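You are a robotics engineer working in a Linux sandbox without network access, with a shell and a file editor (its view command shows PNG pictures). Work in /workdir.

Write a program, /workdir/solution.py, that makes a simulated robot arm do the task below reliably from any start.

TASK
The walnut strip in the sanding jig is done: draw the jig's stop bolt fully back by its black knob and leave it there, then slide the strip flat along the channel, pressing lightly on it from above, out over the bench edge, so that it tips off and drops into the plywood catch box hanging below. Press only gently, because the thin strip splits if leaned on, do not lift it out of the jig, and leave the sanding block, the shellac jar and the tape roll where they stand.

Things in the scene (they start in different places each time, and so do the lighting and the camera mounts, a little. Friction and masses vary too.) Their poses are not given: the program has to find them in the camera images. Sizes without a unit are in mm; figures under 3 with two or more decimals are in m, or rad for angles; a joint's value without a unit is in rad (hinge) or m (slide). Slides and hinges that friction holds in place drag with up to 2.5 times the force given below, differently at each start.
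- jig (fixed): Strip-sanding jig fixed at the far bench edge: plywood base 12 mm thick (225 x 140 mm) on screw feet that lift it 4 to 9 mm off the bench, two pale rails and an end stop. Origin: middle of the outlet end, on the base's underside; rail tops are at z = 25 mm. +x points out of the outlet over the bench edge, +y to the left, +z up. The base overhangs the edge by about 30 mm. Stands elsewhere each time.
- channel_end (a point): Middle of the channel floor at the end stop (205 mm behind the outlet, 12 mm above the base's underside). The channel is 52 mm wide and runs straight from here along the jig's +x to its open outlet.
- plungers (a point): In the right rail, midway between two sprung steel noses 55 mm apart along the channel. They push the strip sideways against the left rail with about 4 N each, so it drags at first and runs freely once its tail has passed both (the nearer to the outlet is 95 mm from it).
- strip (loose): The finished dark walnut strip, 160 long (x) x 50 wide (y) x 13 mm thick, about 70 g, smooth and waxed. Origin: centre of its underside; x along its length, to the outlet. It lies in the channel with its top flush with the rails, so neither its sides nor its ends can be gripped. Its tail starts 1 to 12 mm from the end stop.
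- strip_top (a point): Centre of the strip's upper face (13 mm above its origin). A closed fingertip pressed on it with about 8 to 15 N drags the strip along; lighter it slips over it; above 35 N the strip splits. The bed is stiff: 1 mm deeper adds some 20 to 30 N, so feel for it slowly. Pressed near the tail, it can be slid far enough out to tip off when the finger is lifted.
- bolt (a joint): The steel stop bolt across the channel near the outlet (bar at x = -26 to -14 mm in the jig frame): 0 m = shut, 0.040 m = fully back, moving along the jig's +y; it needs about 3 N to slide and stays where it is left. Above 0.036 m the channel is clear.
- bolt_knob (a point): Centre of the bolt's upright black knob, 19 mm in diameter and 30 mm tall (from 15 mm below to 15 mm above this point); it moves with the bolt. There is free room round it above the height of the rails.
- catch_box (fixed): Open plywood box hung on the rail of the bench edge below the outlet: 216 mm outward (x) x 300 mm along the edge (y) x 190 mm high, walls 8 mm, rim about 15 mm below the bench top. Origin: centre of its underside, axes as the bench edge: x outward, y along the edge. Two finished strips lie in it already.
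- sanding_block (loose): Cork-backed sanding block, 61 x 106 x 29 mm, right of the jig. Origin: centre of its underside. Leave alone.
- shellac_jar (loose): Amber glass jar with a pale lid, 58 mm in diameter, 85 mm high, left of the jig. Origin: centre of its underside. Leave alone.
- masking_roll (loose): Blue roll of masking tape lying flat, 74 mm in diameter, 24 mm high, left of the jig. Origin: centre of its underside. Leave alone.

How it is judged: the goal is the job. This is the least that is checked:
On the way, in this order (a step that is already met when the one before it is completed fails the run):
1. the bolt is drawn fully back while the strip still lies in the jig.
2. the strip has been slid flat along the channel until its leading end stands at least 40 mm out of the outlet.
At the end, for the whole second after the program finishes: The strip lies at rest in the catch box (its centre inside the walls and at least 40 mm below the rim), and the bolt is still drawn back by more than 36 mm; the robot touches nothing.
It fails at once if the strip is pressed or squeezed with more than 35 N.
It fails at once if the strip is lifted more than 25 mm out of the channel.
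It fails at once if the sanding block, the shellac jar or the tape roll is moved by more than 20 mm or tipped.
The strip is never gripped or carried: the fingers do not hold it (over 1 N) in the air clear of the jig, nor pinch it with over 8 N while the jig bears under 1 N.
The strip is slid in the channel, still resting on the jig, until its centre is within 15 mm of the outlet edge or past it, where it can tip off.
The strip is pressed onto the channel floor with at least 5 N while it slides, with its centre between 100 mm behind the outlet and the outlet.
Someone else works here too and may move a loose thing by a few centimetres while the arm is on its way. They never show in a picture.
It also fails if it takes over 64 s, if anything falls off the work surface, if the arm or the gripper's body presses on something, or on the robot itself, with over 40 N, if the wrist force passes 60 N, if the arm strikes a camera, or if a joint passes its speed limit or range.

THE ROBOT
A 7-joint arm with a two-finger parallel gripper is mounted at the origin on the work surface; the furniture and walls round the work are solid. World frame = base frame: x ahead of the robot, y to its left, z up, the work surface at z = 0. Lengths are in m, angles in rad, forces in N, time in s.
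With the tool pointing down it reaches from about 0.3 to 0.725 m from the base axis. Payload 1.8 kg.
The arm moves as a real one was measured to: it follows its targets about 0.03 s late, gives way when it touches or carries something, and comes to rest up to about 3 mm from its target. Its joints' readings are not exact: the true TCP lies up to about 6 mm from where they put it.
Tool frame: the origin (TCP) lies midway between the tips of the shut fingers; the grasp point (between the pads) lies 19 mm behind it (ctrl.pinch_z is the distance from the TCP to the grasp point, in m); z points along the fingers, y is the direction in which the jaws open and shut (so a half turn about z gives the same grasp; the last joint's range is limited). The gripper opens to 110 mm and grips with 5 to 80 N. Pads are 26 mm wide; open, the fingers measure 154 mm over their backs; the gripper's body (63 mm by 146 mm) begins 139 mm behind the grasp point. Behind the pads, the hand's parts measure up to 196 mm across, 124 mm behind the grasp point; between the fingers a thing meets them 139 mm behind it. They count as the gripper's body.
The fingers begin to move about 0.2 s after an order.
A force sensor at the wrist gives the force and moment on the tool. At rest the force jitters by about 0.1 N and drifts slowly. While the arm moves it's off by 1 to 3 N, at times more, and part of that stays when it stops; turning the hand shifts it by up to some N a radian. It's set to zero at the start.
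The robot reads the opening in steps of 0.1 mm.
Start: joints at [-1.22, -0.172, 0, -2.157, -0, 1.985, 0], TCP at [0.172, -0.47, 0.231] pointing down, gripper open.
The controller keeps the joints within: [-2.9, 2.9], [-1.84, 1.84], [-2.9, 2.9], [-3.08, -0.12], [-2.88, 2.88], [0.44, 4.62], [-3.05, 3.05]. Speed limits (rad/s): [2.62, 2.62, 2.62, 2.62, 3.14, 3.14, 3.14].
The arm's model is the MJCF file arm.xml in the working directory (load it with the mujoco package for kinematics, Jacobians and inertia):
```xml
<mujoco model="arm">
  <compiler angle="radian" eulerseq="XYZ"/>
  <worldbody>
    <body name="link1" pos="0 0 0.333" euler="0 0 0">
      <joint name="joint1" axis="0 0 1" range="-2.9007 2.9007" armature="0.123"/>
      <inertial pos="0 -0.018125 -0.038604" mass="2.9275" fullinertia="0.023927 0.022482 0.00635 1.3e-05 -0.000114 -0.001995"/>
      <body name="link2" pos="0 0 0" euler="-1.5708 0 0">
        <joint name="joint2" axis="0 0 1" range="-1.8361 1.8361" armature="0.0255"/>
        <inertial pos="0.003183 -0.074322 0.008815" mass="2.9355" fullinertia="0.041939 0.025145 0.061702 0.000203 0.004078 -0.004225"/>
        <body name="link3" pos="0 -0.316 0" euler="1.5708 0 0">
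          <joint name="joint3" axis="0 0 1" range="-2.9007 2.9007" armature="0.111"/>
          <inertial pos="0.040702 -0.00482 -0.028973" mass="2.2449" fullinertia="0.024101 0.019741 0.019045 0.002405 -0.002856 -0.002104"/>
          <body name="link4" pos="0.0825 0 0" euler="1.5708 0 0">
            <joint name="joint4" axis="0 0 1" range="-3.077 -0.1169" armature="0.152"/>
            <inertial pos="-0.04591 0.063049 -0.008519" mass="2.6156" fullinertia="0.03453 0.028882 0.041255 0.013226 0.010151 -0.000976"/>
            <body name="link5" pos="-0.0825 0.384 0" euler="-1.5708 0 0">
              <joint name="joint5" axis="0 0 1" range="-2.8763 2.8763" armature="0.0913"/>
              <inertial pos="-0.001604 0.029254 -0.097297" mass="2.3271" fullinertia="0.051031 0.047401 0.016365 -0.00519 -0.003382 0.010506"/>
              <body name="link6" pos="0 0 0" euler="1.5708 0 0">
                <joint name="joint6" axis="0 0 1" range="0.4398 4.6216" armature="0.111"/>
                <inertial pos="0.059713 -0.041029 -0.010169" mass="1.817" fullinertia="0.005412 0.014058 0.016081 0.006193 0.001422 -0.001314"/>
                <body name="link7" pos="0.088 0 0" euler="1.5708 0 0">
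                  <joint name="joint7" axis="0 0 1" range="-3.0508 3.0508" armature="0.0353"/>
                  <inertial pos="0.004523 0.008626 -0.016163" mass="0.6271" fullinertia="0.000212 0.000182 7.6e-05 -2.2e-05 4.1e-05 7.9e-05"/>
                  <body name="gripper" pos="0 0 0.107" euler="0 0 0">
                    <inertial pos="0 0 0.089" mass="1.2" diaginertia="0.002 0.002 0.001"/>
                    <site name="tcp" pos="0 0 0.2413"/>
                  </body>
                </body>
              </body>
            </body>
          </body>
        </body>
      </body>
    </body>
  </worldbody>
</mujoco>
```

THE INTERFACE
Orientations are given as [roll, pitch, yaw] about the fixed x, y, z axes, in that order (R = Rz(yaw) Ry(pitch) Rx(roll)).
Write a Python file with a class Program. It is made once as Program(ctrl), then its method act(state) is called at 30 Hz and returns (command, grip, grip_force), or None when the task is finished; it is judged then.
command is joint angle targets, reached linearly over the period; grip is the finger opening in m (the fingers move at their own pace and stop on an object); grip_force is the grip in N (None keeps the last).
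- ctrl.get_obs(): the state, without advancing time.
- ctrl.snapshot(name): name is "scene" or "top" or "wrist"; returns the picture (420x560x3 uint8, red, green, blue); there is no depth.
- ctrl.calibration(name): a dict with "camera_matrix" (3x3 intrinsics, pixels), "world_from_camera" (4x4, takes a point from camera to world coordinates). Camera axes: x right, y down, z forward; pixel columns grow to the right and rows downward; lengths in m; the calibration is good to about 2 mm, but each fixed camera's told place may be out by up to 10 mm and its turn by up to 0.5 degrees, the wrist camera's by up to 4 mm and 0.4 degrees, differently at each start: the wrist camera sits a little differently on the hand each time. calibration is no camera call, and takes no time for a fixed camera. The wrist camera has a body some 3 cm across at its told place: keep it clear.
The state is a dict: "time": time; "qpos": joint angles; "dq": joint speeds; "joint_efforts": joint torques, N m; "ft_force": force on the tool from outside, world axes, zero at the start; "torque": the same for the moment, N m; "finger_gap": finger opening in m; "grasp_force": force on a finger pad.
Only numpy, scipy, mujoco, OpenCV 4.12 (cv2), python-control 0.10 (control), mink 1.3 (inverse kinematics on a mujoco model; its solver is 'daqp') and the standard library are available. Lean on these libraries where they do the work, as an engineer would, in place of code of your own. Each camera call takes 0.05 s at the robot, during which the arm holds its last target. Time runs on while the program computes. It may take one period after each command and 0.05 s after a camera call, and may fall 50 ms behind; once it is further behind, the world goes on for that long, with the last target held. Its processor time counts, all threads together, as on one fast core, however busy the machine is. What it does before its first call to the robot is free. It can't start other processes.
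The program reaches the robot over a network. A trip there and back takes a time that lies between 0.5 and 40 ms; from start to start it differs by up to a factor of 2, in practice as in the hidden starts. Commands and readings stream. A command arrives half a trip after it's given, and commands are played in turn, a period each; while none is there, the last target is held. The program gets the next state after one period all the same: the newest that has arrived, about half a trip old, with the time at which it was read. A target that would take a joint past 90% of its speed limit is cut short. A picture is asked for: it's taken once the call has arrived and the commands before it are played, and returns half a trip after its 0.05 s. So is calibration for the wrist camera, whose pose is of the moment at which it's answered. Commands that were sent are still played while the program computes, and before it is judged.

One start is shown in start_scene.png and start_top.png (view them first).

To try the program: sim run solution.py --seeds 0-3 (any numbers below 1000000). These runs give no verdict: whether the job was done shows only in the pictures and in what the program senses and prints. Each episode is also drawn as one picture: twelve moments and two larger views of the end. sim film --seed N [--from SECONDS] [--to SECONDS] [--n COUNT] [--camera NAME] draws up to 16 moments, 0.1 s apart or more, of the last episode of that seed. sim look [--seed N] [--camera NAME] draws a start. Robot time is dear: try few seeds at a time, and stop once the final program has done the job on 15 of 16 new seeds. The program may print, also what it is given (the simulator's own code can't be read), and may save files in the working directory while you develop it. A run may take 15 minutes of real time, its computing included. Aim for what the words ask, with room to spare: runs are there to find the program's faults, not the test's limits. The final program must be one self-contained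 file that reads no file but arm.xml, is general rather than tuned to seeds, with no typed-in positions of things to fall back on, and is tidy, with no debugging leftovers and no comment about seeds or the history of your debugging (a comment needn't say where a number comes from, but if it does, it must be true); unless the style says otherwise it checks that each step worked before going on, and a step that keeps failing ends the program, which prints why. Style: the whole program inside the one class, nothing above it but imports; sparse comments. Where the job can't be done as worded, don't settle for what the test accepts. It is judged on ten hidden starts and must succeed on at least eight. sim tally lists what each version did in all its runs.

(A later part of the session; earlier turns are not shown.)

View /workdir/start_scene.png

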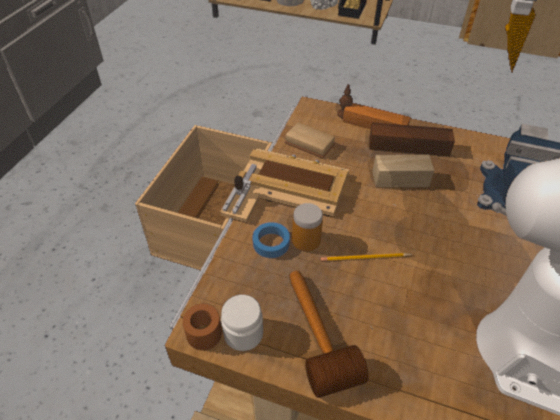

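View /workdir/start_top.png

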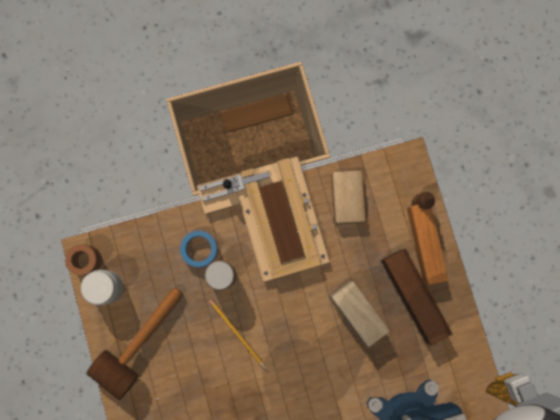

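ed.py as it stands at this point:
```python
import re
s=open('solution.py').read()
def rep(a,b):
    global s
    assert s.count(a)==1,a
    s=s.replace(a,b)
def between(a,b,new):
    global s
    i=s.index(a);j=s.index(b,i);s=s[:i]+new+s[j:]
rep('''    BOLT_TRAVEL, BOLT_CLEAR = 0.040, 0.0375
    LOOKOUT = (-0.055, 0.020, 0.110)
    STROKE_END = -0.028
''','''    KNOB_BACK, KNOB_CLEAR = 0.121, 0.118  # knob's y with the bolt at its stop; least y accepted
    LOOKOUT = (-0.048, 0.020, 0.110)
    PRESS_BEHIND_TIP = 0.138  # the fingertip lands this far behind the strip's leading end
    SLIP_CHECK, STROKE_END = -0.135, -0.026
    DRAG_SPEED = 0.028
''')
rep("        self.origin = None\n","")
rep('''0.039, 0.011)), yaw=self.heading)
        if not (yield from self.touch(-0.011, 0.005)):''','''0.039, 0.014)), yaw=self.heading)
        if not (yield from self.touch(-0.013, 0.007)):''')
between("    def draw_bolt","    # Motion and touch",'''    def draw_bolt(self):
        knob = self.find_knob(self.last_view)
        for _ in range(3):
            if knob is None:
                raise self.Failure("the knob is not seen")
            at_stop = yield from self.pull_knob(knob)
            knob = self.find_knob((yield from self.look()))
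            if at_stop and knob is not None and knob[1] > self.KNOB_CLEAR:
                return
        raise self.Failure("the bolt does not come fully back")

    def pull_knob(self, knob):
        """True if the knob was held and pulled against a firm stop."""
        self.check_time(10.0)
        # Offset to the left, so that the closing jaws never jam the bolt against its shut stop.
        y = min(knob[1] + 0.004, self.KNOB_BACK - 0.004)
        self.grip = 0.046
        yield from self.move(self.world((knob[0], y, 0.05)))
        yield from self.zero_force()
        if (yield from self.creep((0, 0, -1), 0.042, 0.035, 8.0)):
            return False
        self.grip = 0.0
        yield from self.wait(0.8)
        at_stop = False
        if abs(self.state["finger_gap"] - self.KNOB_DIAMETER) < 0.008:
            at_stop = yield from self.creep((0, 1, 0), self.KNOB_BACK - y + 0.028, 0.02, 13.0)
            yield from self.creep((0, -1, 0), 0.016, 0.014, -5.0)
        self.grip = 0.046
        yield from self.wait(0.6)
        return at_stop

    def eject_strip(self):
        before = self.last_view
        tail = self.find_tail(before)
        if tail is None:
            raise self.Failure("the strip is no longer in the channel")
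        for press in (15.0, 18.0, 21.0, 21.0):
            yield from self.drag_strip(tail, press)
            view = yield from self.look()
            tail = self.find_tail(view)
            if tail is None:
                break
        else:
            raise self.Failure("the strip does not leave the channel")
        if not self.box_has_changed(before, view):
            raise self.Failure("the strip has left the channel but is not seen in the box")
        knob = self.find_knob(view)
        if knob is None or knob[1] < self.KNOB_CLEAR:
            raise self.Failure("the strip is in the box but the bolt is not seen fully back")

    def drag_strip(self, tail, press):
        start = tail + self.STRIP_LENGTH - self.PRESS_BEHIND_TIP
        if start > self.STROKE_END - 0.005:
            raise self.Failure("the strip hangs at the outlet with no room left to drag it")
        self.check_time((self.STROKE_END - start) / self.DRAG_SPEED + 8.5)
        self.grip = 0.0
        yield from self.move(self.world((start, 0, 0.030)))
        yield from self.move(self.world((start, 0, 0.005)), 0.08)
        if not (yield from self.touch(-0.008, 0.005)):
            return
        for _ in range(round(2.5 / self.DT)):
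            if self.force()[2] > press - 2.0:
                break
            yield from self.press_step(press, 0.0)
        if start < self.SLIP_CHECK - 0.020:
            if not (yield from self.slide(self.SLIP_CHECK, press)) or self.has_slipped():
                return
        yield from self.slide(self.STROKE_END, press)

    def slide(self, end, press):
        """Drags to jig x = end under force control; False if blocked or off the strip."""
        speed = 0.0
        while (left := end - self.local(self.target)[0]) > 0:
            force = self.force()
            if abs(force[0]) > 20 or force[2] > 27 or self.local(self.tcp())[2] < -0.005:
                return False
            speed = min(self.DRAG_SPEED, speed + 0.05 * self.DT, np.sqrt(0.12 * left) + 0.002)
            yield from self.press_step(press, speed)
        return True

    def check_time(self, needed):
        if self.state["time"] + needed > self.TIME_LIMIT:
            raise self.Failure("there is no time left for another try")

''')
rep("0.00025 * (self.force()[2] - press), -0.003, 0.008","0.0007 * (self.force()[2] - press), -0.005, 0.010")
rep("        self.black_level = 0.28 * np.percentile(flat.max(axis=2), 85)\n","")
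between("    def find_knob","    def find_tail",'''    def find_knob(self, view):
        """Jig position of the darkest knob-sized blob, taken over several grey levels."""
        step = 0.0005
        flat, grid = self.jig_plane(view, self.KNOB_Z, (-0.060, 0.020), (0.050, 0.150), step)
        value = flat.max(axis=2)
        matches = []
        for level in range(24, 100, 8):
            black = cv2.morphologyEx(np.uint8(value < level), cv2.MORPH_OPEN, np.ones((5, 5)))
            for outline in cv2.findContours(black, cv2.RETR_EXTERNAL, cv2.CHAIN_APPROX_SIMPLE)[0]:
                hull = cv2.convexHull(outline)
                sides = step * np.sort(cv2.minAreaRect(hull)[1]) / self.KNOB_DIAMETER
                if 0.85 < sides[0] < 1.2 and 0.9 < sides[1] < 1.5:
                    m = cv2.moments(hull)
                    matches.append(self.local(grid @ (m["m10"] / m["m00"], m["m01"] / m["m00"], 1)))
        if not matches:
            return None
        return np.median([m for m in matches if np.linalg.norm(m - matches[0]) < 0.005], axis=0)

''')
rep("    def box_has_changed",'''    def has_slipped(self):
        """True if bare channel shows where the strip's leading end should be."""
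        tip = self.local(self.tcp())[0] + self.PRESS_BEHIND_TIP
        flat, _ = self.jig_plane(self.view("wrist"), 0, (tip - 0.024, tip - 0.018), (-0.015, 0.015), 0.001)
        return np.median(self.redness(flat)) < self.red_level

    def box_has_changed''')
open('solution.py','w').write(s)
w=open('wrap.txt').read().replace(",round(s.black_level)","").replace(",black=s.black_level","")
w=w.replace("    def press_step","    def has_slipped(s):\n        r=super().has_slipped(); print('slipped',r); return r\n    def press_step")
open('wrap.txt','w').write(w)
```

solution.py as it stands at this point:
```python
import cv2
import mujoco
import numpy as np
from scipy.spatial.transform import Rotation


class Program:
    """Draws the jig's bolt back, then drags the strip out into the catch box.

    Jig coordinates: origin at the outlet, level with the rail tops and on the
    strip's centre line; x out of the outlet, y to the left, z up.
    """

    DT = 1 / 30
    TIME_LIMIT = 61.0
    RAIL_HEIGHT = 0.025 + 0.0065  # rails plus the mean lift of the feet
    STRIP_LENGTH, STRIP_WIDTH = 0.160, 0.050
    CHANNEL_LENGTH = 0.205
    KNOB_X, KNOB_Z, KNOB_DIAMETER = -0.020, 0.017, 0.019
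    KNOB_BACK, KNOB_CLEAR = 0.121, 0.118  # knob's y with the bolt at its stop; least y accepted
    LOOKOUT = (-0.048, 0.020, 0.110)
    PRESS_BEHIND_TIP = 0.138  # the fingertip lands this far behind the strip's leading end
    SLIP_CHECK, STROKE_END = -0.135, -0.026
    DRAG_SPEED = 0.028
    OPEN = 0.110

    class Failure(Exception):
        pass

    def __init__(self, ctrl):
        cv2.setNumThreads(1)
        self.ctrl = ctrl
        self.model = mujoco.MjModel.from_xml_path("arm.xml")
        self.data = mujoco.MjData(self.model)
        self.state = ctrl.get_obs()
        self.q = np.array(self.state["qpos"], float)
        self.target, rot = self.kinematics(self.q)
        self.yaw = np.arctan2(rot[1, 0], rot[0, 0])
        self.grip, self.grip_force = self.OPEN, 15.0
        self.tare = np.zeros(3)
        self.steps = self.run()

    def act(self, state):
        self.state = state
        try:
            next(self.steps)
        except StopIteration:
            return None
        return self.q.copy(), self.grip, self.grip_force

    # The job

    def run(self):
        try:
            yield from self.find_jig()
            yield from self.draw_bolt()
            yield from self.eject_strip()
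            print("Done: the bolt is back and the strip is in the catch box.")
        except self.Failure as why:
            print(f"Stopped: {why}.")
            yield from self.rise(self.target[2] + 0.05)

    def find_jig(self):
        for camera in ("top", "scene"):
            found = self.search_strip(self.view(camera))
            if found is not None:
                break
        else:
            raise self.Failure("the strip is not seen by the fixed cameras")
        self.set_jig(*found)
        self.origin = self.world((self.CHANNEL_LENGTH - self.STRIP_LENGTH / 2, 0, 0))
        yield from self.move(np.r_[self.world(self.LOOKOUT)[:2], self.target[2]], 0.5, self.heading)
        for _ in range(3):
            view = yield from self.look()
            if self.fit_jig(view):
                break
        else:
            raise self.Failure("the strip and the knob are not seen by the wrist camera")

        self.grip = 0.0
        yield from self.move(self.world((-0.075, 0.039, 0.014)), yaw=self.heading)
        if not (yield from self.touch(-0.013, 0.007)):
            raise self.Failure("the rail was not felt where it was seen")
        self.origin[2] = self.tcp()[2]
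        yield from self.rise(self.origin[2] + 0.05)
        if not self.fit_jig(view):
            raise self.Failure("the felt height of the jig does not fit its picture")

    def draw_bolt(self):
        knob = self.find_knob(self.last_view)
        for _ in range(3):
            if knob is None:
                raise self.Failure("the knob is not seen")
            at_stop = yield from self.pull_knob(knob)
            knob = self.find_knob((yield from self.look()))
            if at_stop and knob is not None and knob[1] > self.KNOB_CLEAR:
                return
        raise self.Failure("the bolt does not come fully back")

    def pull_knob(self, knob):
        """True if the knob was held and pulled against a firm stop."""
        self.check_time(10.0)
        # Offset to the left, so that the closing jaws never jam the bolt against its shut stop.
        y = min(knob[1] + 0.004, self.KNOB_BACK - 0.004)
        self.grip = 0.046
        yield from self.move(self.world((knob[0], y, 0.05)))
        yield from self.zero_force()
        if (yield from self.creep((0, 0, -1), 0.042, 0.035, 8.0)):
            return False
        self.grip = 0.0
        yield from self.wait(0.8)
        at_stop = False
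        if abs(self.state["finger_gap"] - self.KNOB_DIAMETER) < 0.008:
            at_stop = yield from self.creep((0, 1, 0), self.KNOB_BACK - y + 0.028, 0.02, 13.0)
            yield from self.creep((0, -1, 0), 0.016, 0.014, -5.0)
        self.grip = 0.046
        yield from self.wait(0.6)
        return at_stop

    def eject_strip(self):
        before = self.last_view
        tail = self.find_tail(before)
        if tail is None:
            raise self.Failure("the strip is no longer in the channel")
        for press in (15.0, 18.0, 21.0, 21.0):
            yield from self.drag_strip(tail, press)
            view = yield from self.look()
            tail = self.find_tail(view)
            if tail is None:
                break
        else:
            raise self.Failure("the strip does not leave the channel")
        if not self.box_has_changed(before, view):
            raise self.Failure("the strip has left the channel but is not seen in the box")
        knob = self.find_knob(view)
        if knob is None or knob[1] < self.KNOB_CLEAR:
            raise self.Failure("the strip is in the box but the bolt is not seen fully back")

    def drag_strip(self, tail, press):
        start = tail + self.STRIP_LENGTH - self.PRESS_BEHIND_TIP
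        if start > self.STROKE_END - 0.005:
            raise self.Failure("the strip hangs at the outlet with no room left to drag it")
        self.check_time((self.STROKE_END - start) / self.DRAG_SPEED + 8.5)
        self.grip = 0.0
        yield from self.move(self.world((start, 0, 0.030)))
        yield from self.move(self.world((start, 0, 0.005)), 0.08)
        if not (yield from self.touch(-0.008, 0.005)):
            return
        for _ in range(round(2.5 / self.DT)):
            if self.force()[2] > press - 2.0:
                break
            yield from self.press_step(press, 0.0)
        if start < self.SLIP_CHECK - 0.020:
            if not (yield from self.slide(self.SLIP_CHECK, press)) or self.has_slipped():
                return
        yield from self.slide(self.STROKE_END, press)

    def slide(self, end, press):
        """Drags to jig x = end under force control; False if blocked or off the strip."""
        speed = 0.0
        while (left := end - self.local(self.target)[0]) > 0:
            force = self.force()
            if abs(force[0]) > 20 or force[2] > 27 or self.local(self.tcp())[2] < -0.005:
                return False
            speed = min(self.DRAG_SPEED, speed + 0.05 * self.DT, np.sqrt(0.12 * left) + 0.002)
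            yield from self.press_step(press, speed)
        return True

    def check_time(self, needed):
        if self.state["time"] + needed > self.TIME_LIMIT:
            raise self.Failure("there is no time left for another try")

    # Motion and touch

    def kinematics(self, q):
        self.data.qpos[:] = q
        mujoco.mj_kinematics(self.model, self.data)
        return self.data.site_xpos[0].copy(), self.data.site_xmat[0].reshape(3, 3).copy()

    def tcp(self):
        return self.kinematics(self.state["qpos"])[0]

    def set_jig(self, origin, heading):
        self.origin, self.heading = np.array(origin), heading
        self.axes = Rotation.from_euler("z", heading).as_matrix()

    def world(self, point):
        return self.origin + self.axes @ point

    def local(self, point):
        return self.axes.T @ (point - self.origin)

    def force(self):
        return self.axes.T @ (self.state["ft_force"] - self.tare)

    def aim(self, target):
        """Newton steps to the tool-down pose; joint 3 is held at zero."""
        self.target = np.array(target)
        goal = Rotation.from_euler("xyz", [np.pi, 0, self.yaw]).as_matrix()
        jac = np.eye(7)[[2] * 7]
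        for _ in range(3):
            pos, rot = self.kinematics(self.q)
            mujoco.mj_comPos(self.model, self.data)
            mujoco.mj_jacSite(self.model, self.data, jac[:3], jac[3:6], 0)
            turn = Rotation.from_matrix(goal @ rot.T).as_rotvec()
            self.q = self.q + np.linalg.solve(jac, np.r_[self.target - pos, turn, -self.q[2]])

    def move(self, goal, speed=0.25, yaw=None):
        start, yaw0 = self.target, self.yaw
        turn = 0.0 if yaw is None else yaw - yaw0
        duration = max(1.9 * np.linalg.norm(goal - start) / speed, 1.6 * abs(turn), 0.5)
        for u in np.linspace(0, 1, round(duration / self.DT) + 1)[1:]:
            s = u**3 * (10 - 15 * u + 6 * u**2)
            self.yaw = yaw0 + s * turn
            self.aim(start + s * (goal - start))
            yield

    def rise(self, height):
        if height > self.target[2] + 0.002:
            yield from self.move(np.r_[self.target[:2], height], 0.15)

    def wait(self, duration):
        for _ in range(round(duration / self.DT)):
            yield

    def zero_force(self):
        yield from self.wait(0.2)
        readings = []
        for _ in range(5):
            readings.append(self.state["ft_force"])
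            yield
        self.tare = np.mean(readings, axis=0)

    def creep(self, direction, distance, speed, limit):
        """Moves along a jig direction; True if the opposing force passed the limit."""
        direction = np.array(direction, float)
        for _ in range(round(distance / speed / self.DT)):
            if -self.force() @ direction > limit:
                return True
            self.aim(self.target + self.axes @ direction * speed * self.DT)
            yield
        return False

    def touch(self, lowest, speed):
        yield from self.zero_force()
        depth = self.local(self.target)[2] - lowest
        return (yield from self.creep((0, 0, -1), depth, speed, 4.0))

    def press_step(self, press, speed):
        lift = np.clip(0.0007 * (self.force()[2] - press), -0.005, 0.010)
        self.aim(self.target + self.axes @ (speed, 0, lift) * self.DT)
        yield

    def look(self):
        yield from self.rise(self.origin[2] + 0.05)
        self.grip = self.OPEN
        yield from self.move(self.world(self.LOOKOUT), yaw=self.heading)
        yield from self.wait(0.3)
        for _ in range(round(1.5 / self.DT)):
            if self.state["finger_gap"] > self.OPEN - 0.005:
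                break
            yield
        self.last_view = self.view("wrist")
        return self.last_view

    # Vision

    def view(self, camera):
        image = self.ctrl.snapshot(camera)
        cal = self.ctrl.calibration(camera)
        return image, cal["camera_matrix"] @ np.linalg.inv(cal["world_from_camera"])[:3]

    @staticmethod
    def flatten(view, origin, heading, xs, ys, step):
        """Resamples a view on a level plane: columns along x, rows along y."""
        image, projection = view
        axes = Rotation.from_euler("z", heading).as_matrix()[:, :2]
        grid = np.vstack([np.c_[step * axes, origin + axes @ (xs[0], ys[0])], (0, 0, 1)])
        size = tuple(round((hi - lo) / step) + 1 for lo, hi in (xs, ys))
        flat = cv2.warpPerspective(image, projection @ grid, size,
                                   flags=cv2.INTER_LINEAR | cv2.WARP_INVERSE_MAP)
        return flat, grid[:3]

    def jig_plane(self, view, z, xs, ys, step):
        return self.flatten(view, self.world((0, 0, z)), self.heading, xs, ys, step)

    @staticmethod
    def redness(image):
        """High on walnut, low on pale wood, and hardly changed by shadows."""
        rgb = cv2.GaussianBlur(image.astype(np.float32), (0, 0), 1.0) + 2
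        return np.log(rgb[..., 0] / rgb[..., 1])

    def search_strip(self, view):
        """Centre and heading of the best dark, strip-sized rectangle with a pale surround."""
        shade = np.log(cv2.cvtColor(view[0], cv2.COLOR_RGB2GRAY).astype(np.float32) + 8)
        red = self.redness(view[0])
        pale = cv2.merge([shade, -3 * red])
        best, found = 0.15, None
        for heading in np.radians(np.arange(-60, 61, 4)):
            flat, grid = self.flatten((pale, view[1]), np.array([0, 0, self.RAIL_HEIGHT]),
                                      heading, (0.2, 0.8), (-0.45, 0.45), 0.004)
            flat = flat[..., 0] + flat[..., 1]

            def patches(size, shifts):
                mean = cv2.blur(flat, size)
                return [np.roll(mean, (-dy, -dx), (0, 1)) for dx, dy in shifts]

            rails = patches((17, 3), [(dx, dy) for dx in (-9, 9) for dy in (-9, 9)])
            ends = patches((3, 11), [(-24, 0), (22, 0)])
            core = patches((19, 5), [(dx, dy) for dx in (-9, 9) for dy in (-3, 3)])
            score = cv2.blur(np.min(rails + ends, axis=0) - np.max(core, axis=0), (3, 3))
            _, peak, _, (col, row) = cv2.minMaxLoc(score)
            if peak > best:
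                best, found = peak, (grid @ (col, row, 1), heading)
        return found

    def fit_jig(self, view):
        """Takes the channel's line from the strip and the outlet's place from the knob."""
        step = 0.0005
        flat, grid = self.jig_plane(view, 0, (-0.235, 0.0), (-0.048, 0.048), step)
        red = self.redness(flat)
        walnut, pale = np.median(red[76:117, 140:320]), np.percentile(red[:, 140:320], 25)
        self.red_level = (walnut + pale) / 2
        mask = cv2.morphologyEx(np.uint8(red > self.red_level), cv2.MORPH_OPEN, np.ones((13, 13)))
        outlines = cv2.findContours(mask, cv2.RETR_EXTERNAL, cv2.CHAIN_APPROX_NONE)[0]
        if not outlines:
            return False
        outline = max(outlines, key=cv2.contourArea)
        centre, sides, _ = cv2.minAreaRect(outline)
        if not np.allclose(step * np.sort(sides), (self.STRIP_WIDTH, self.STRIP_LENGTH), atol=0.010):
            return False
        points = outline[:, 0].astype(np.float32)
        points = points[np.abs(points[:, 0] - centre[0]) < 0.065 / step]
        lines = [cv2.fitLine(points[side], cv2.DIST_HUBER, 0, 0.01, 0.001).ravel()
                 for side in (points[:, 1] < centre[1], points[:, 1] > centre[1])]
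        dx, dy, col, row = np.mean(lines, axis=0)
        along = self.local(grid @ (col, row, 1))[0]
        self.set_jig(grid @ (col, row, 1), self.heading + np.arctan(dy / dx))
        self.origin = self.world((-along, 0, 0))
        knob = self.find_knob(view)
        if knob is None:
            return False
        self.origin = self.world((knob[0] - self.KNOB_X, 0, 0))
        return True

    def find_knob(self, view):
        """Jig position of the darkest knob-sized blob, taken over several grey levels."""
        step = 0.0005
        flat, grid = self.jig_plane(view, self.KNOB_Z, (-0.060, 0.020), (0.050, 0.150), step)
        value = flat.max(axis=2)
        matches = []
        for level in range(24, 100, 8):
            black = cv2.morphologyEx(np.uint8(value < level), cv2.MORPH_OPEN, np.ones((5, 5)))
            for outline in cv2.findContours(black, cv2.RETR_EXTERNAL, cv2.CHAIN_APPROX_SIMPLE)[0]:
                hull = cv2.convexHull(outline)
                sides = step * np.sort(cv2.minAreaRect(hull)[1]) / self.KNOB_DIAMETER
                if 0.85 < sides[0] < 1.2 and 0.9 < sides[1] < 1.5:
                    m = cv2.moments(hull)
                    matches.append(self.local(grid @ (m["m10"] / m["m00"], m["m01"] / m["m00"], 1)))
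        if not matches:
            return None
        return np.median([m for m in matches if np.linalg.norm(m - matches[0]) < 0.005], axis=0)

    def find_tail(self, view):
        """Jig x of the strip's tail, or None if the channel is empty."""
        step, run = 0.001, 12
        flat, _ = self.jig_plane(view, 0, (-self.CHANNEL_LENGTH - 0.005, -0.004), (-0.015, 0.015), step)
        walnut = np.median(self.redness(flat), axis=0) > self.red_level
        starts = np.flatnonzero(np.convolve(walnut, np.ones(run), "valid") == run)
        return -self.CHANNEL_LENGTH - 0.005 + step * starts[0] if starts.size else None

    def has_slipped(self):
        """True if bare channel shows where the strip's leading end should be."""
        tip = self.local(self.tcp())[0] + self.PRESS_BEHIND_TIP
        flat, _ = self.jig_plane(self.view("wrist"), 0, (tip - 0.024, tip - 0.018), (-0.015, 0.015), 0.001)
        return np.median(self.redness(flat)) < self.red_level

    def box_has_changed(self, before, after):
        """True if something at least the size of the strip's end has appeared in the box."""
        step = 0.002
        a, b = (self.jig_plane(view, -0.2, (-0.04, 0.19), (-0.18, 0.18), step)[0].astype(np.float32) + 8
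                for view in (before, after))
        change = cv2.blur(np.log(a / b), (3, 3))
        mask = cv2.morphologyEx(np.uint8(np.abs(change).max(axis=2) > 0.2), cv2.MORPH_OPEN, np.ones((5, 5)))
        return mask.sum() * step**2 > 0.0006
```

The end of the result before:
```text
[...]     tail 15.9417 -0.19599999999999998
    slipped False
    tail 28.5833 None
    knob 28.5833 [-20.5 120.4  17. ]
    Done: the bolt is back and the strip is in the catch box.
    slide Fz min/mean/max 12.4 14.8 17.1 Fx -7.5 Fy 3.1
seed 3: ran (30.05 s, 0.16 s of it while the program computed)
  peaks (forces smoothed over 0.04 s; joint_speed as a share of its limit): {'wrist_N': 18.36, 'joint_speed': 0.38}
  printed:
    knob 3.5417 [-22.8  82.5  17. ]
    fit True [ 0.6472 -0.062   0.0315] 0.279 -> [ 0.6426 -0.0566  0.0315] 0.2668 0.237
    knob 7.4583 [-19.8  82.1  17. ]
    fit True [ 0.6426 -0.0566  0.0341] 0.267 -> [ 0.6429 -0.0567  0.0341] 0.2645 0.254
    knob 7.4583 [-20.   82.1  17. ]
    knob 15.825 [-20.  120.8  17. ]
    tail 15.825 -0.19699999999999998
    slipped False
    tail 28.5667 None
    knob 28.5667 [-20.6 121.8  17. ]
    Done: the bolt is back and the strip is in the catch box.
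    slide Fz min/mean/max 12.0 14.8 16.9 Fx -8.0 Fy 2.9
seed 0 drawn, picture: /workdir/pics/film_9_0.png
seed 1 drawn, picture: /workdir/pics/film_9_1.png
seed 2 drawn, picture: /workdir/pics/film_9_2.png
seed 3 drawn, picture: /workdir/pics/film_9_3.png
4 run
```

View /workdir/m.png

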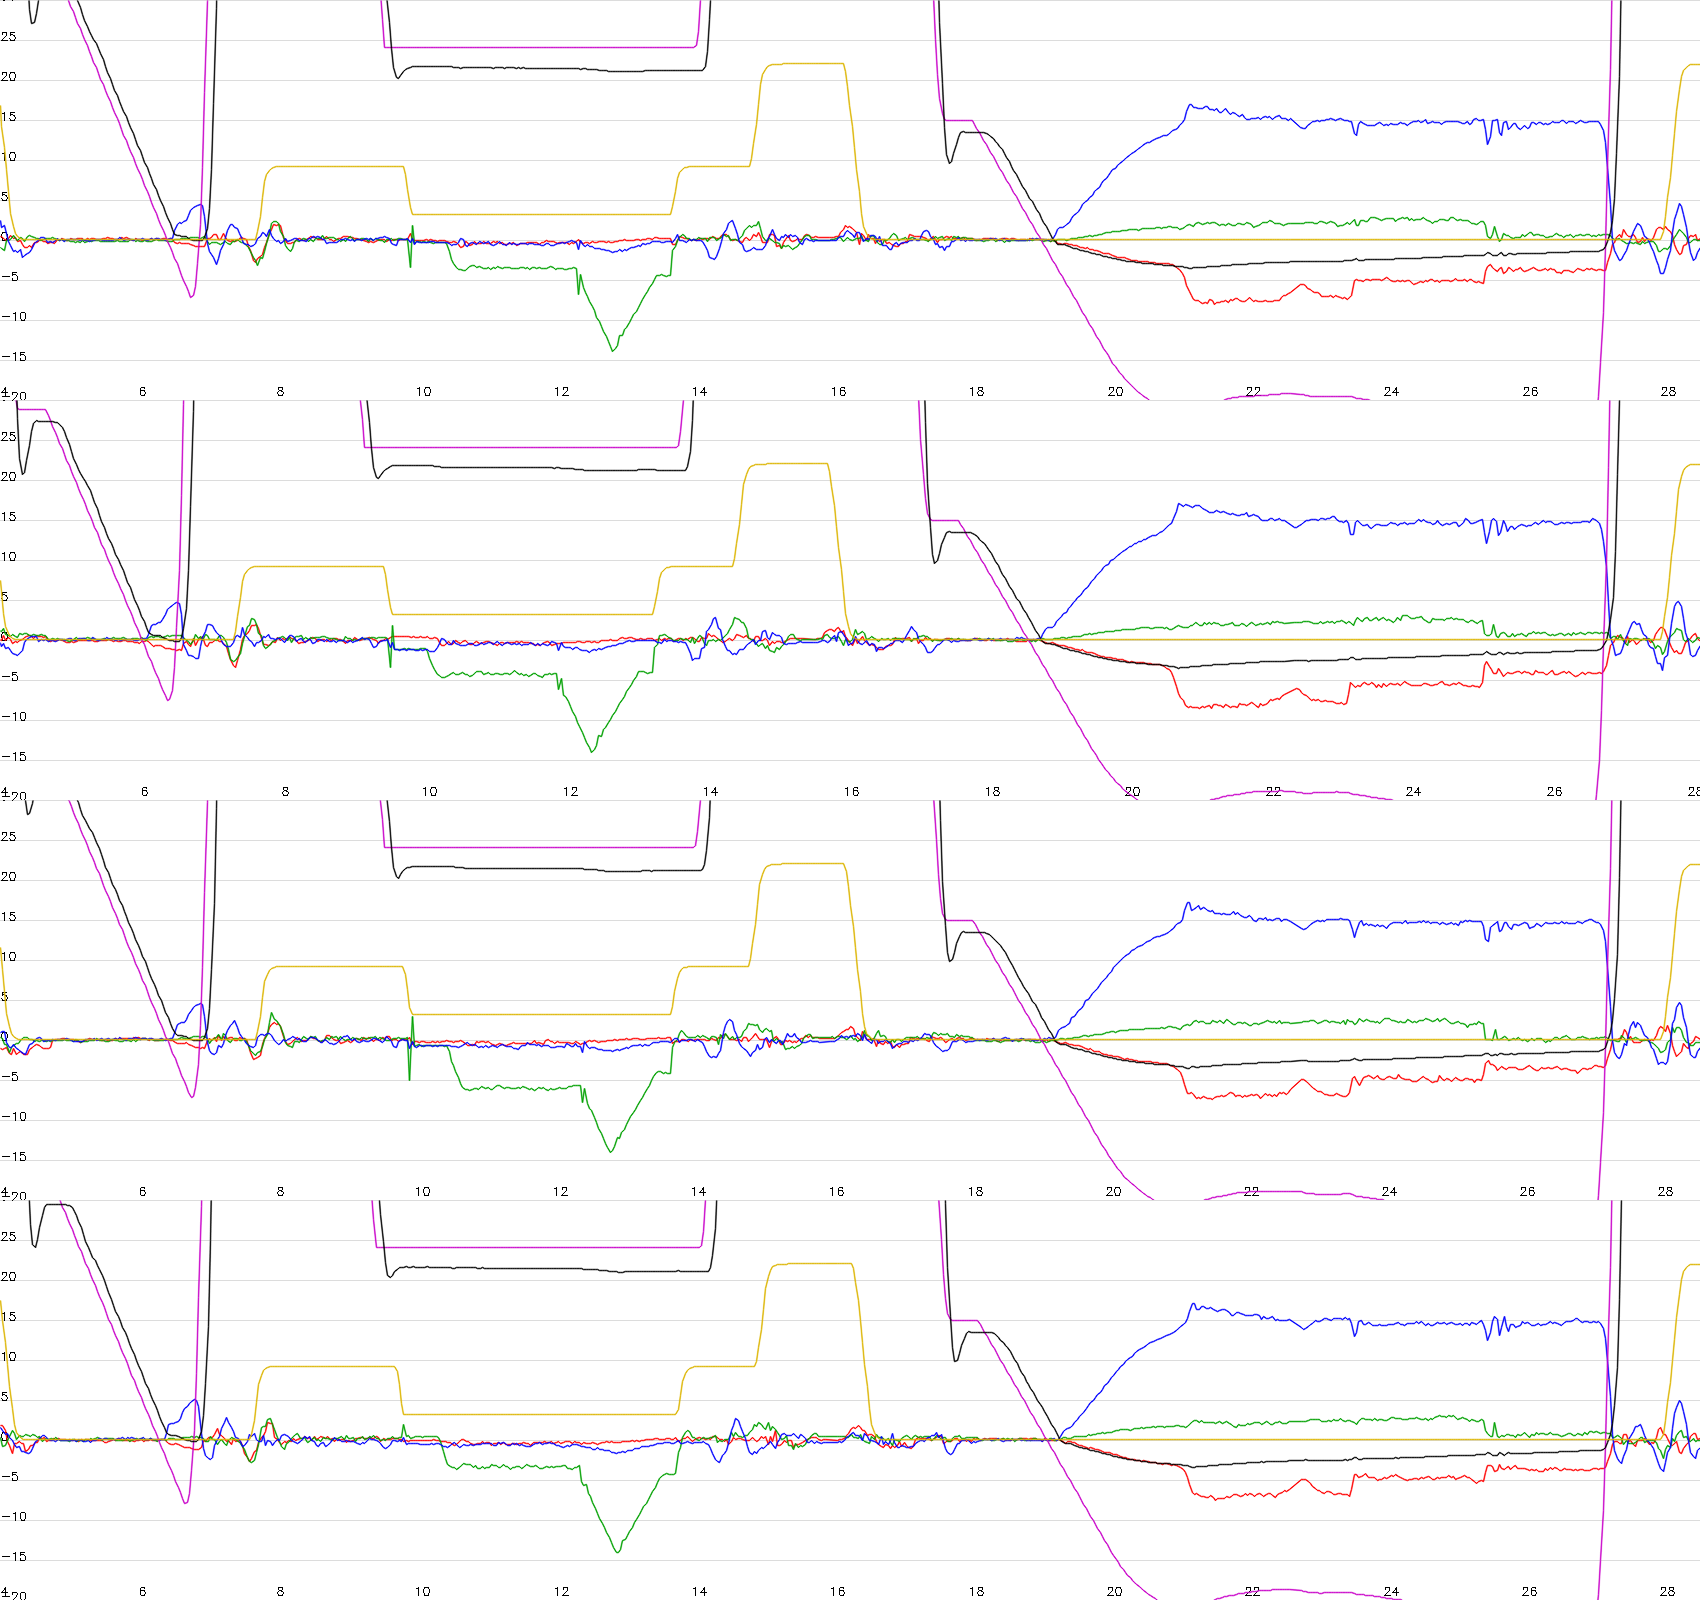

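```bash
cd /workdir; sim film --seed 3 --from 26.4 --to 28.2 --n 12 --camera scene; cat > t6.py <<'E'
import pickle,glob,sys,cv2,numpy as np
from solution import Program
P=Program.__new__(Program)
rows=[]
for f in sorted(glob.glob('d/r_*'))[-int(sys.argv[1]):]:
    D=pickle.load(open(f,'rb'));P.set_jig(D['origin'],D['heading'])
    V=[v[1] for v in D['views'] if v[0]=='wrist']
    pr=lambda v:np.median(P.redness(P.jig_plane(v,0,(-.21,-.004),(-.015,.015),.001)[0]),axis=0)
    a,b=pr(V[1]),pr(V[-1])
    A,B,C=(P.jig_plane(v,-0.2,(-0.04,0.19),(-0.18,0.18),.002)[0].astype(np.float32)+8 for v in (V[1],V[-1],V[0]))
    ar=lambda A,B:cv2.morphologyEx(np.uint8(np.abs(cv2.blur(np.log(A/B),(3,3))).max(2)>.2),cv2.MORPH_OPEN,np.ones((5,5))).sum()*4
    print('level %.3f strip min %.3f empty max %.3f'%(D['red'],a[25:160].min(),b[10:].max()),'box',ar(A,B),'null',ar(A,C))
    rows.append(np.hstack([V[1][0],V[2][0],V[-1][0]]))
cv2.imwrite('m.png',np.vstack(rows[-4:])[...,::-1])
E
python t6.py 4
```

View /workdir/m.png

```text
picture: /workdir/pics/part_0_3.png
level 0.254 strip min 0.345 empty max 0.168 box 8276 null 632
level 0.273 strip min 0.280 empty max 0.211 box 9332 null 1488
level 0.269 strip min 0.333 empty max 0.195 box 8920 null 7244
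level 0.283 strip min 0.400 empty max 0.200 box 10196 null 6096
```

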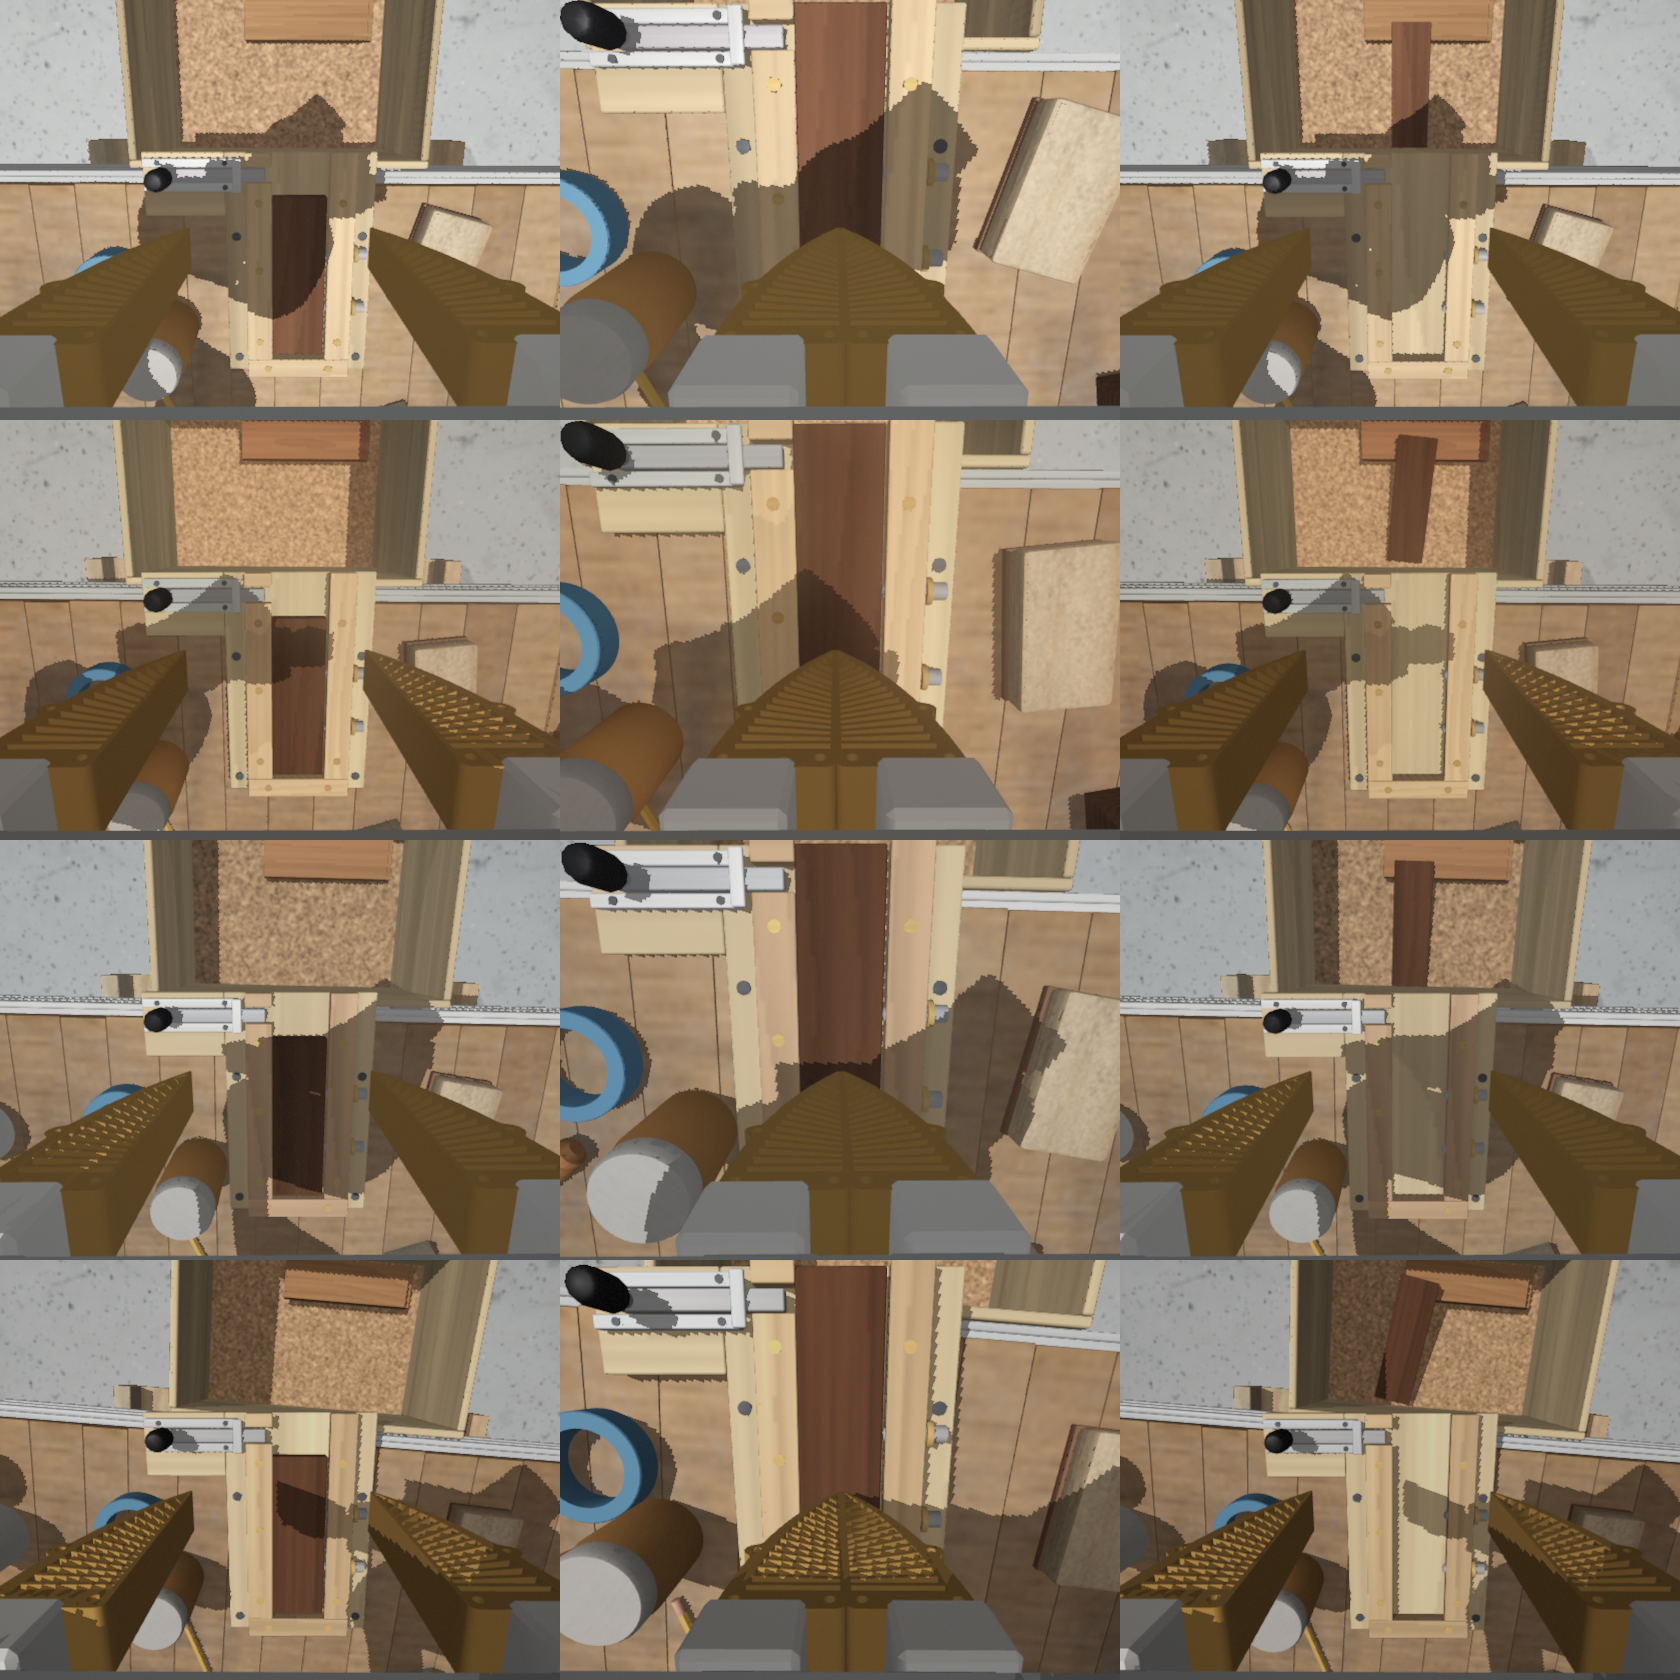

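```bash
cd /workdir; cat > t7.py <<'E'
import pickle,glob,sys,cv2,numpy as np
from solution import Program
P=Program.__new__(Program)
np.set_printoptions(precision=2,suppress=True)
for k in (0,.15,.25,.35):
  print(k)
  for f in sorted(glob.glob('d/r_*'))[2:]:
    D=pickle.load(open(f,'rb'));P.set_jig(D['origin'],D['heading'])
    V=[v[1] for v in D['views'] if v[0]=='wrist']
    def ft(v,xs,ys):
        im=P.jig_plane(v,0,xs,ys,.001)[0]; x=cv2.GaussianBlur(im.astype(np.float32),(0,0),1)+2
        return (np.log(x[...,0]/x[...,1])-k*np.log(x[...,1]/255)).ravel()
    s=np.r_[ft(V[0],(-.188,-.05),(-.02,.02)),ft(V[1],(-.188,-.05),(-.02,.02))]
    r=np.r_[ft(V[1],(-.188,-.05),(.03,.045)),ft(V[1],(-.188,-.05),(-.045,-.031)),ft(V[-1],(-.195,-.01),(-.015,.015))]
    print('  strip',np.percentile(s,[1,50,99]),'pale',np.percentile(r,[1,50,99]))
D=pickle.load(open(sorted(glob.glob('d/r_*'))[0],'rb'));P.set_jig(D['origin'],D['heading'])
V=[v[1] for v in D['views'] if v[0]=='wrist'];print(P.box_has_changed(V[1],V[3]))
E
python t7.py
```

View /workdir/pics/part_0_3.png

```text
0
  strip [0.33 0.35 0.37] pale [0.09 0.13 0.17]
  strip [0.27 0.38 0.42] pale [0.1  0.13 0.21]
  strip [0.31 0.34 0.37] pale [0.09 0.12 0.2 ]
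  strip [0.39 0.41 0.43] pale [0.05 0.13 0.19]
0.15
  strip [0.49 0.6  0.63] pale [0.12 0.26 0.3 ]
  strip [0.49 0.58 0.63] pale [0.15 0.2  0.34]
  strip [0.56 0.64 0.67] pale [0.14 0.26 0.36]
  strip [0.6  0.63 0.73] pale [0.08 0.2  0.35]
0.25
  strip [0.58 0.77 0.81] pale [0.14 0.35 0.39]
  strip [0.63 0.72 0.78] pale [0.18 0.24 0.43]
  strip [0.69 0.84 0.88] pale [0.18 0.36 0.47]
  strip [0.73 0.77 0.94] pale [0.11 0.23 0.45]
0.35
  strip [0.68 0.94 0.99] pale [0.16 0.44 0.48]
  strip [0.77 0.85 0.96] pale [0.21 0.27 0.52]
  strip [0.82 1.03 1.09] pale [0.21 0.46 0.59]
  strip [0.87 0.91 1.15] pale [0.13 0.27 0.56]
False
```

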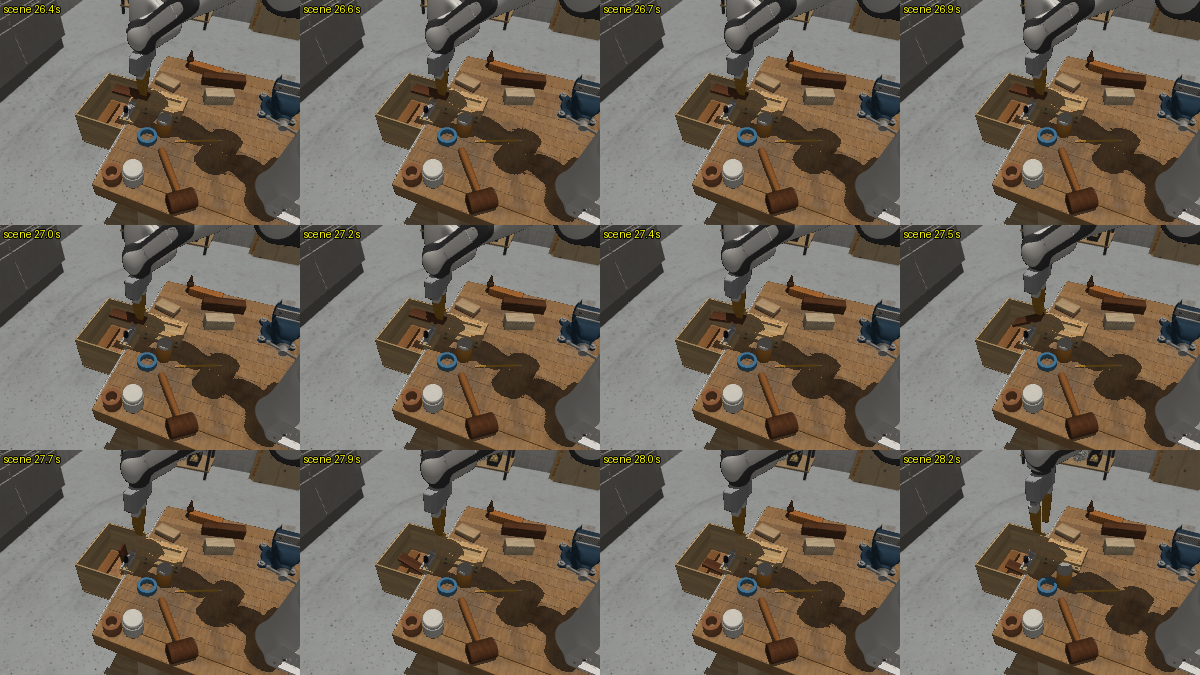

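```bash
cd /workdir; cat > ed2.py <<'E'
exec(open('ed.py').read().split("rep('''    BOLT")[0])
between("    @staticmethod\n    def redness","            def patches",'''    @staticmethod
    def walnutness(image):
        """Redness plus some darkness: tells walnut from pale wood, in light or in shadow."""
        rgb = cv2.GaussianBlur(image.astype(np.float32), (0, 0), 1.0) + 2
        return np.log(rgb[..., 0] / rgb[..., 1]) - 0.2 * np.log(rgb[..., 1] / 255)

    def search_strip(self, view):
        """Centre and heading of the best strip-sized walnut rectangle with a pale surround."""
        pale = -self.walnutness(view[0])
        best, found = 0.08, None
        for heading in np.radians(np.arange(-60, 61, 4)):
            flat, grid = self.flatten((pale, view[1]), np.array([0, 0, self.RAIL_HEIGHT]),
                                      heading, (0.2, 0.8), (-0.45, 0.45), 0.004)

''')
between("        red = self.redness(flat)","        outlines = cv2",'''        walnut = self.walnutness(flat)
        rows = walnut[:, 140:320]
        rows = rows[np.argsort(np.median(rows, axis=1))]
        rail, strip = np.percentile(rows[:70], 95), np.percentile(rows[-70:], 5)
        self.walnut_level = max((rail + strip) / 2, strip - 0.13)
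        mask = cv2.morphologyEx(np.uint8(walnut > self.walnut_level), cv2.MORPH_OPEN, np.ones((13, 13)))
''')
s=s.replace("redness(","walnutness(").replace("red_level","walnut_level")
rep("0.121, 0.118 ","0.121, 0.117 ")
rep("> 0.0006","> 0.001")
rep("something at least the size of the strip's end has","something larger than the strip's end has")
open('solution.py','w').write(s)
w=open('wrap.txt').read().replace("red_level","walnut_level");open('wrap.txt','w').write(w)
E
python ed2.py; cat > t8.py <<'E'
import pickle,glob,sys,cv2,numpy as np
src=open('solution.py').read().replace("        return found\n\n    def fit","        self.best=best\n        return found\n\n    def fit");exec(src)
P=Program.__new__(Program);np.set_printoptions(precision=4,suppress=True)
for f in sorted(glob.glob('d/r_*'))[int(sys.argv[1]):]:
    D=pickle.load(open(f,'rb'))
    V=[v[1] for v in D['views'] if v[0]=='wrist']
    r=P.search_strip(D['views'][0][1]);P.set_jig(*r);P.origin=P.world((.125,0,0))
    a=P.fit_jig(V[0]);l0=P.walnut_level;P.origin[2]=D['origin'][2];b=P.fit_jig(V[0])
    pr=lambda v:np.median(P.walnutness(P.jig_plane(v,0,(-.21,-.004),(-.015,.015),.001)[0]),axis=0)
    print('score %.2f'%P.best,a,b,P.origin-D['origin'],'%.4f'%(P.heading-D['heading']),'lev %.2f %.2f strip min %.2f empty max %.2f'%(l0,P.walnut_level,pr(V[1])[25:160].min(),pr(V[-1])[10:].max()),P.find_tail(V[1]),P.find_tail(V[-1]))
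for f in sorted(glob.glob('d/s_*')):
    im,c=pickle.load(open(f,'rb'))['scene'];print(P.search_strip((im,c['camera_matrix']@np.linalg.inv(c['world_from_camera'])[:3])),P.best)
E
python t8.py 1
```

```text
score 0.33 True True [0.0002 0.001  0.    ] 0.0065 lev 0.50 0.50 strip min 0.58 empty max 0.42 -0.19899999999999998 None
score 0.33 True True [-0.0001 -0.0001  0.    ] -0.0015 lev 0.46 0.45 strip min 0.56 empty max 0.36 -0.19699999999999998 None
score 0.33 True True [0.0004 0.0013 0.    ] 0.0086 lev 0.50 0.50 strip min 0.58 empty max 0.41 -0.19799999999999998 None
score 0.28 True True [0.0001 0.0005 0.    ] 0.0038 lev 0.58 0.58 strip min 0.72 empty max 0.42 -0.19699999999999998 None
score 0.34 True True [ 0.0001 -0.0002  0.    ] 0.0002 lev 0.54 0.54 strip min 0.67 empty max 0.45 -0.19599999999999998 None
(array([ 0.5248, -0.0888,  0.0315]), np.float64(0.2792526803190927)) 0.4071124494075775
(array([ 0.5044, -0.0613,  0.0315]), np.float64(0.2792526803190927)) 0.2330983430147171
```

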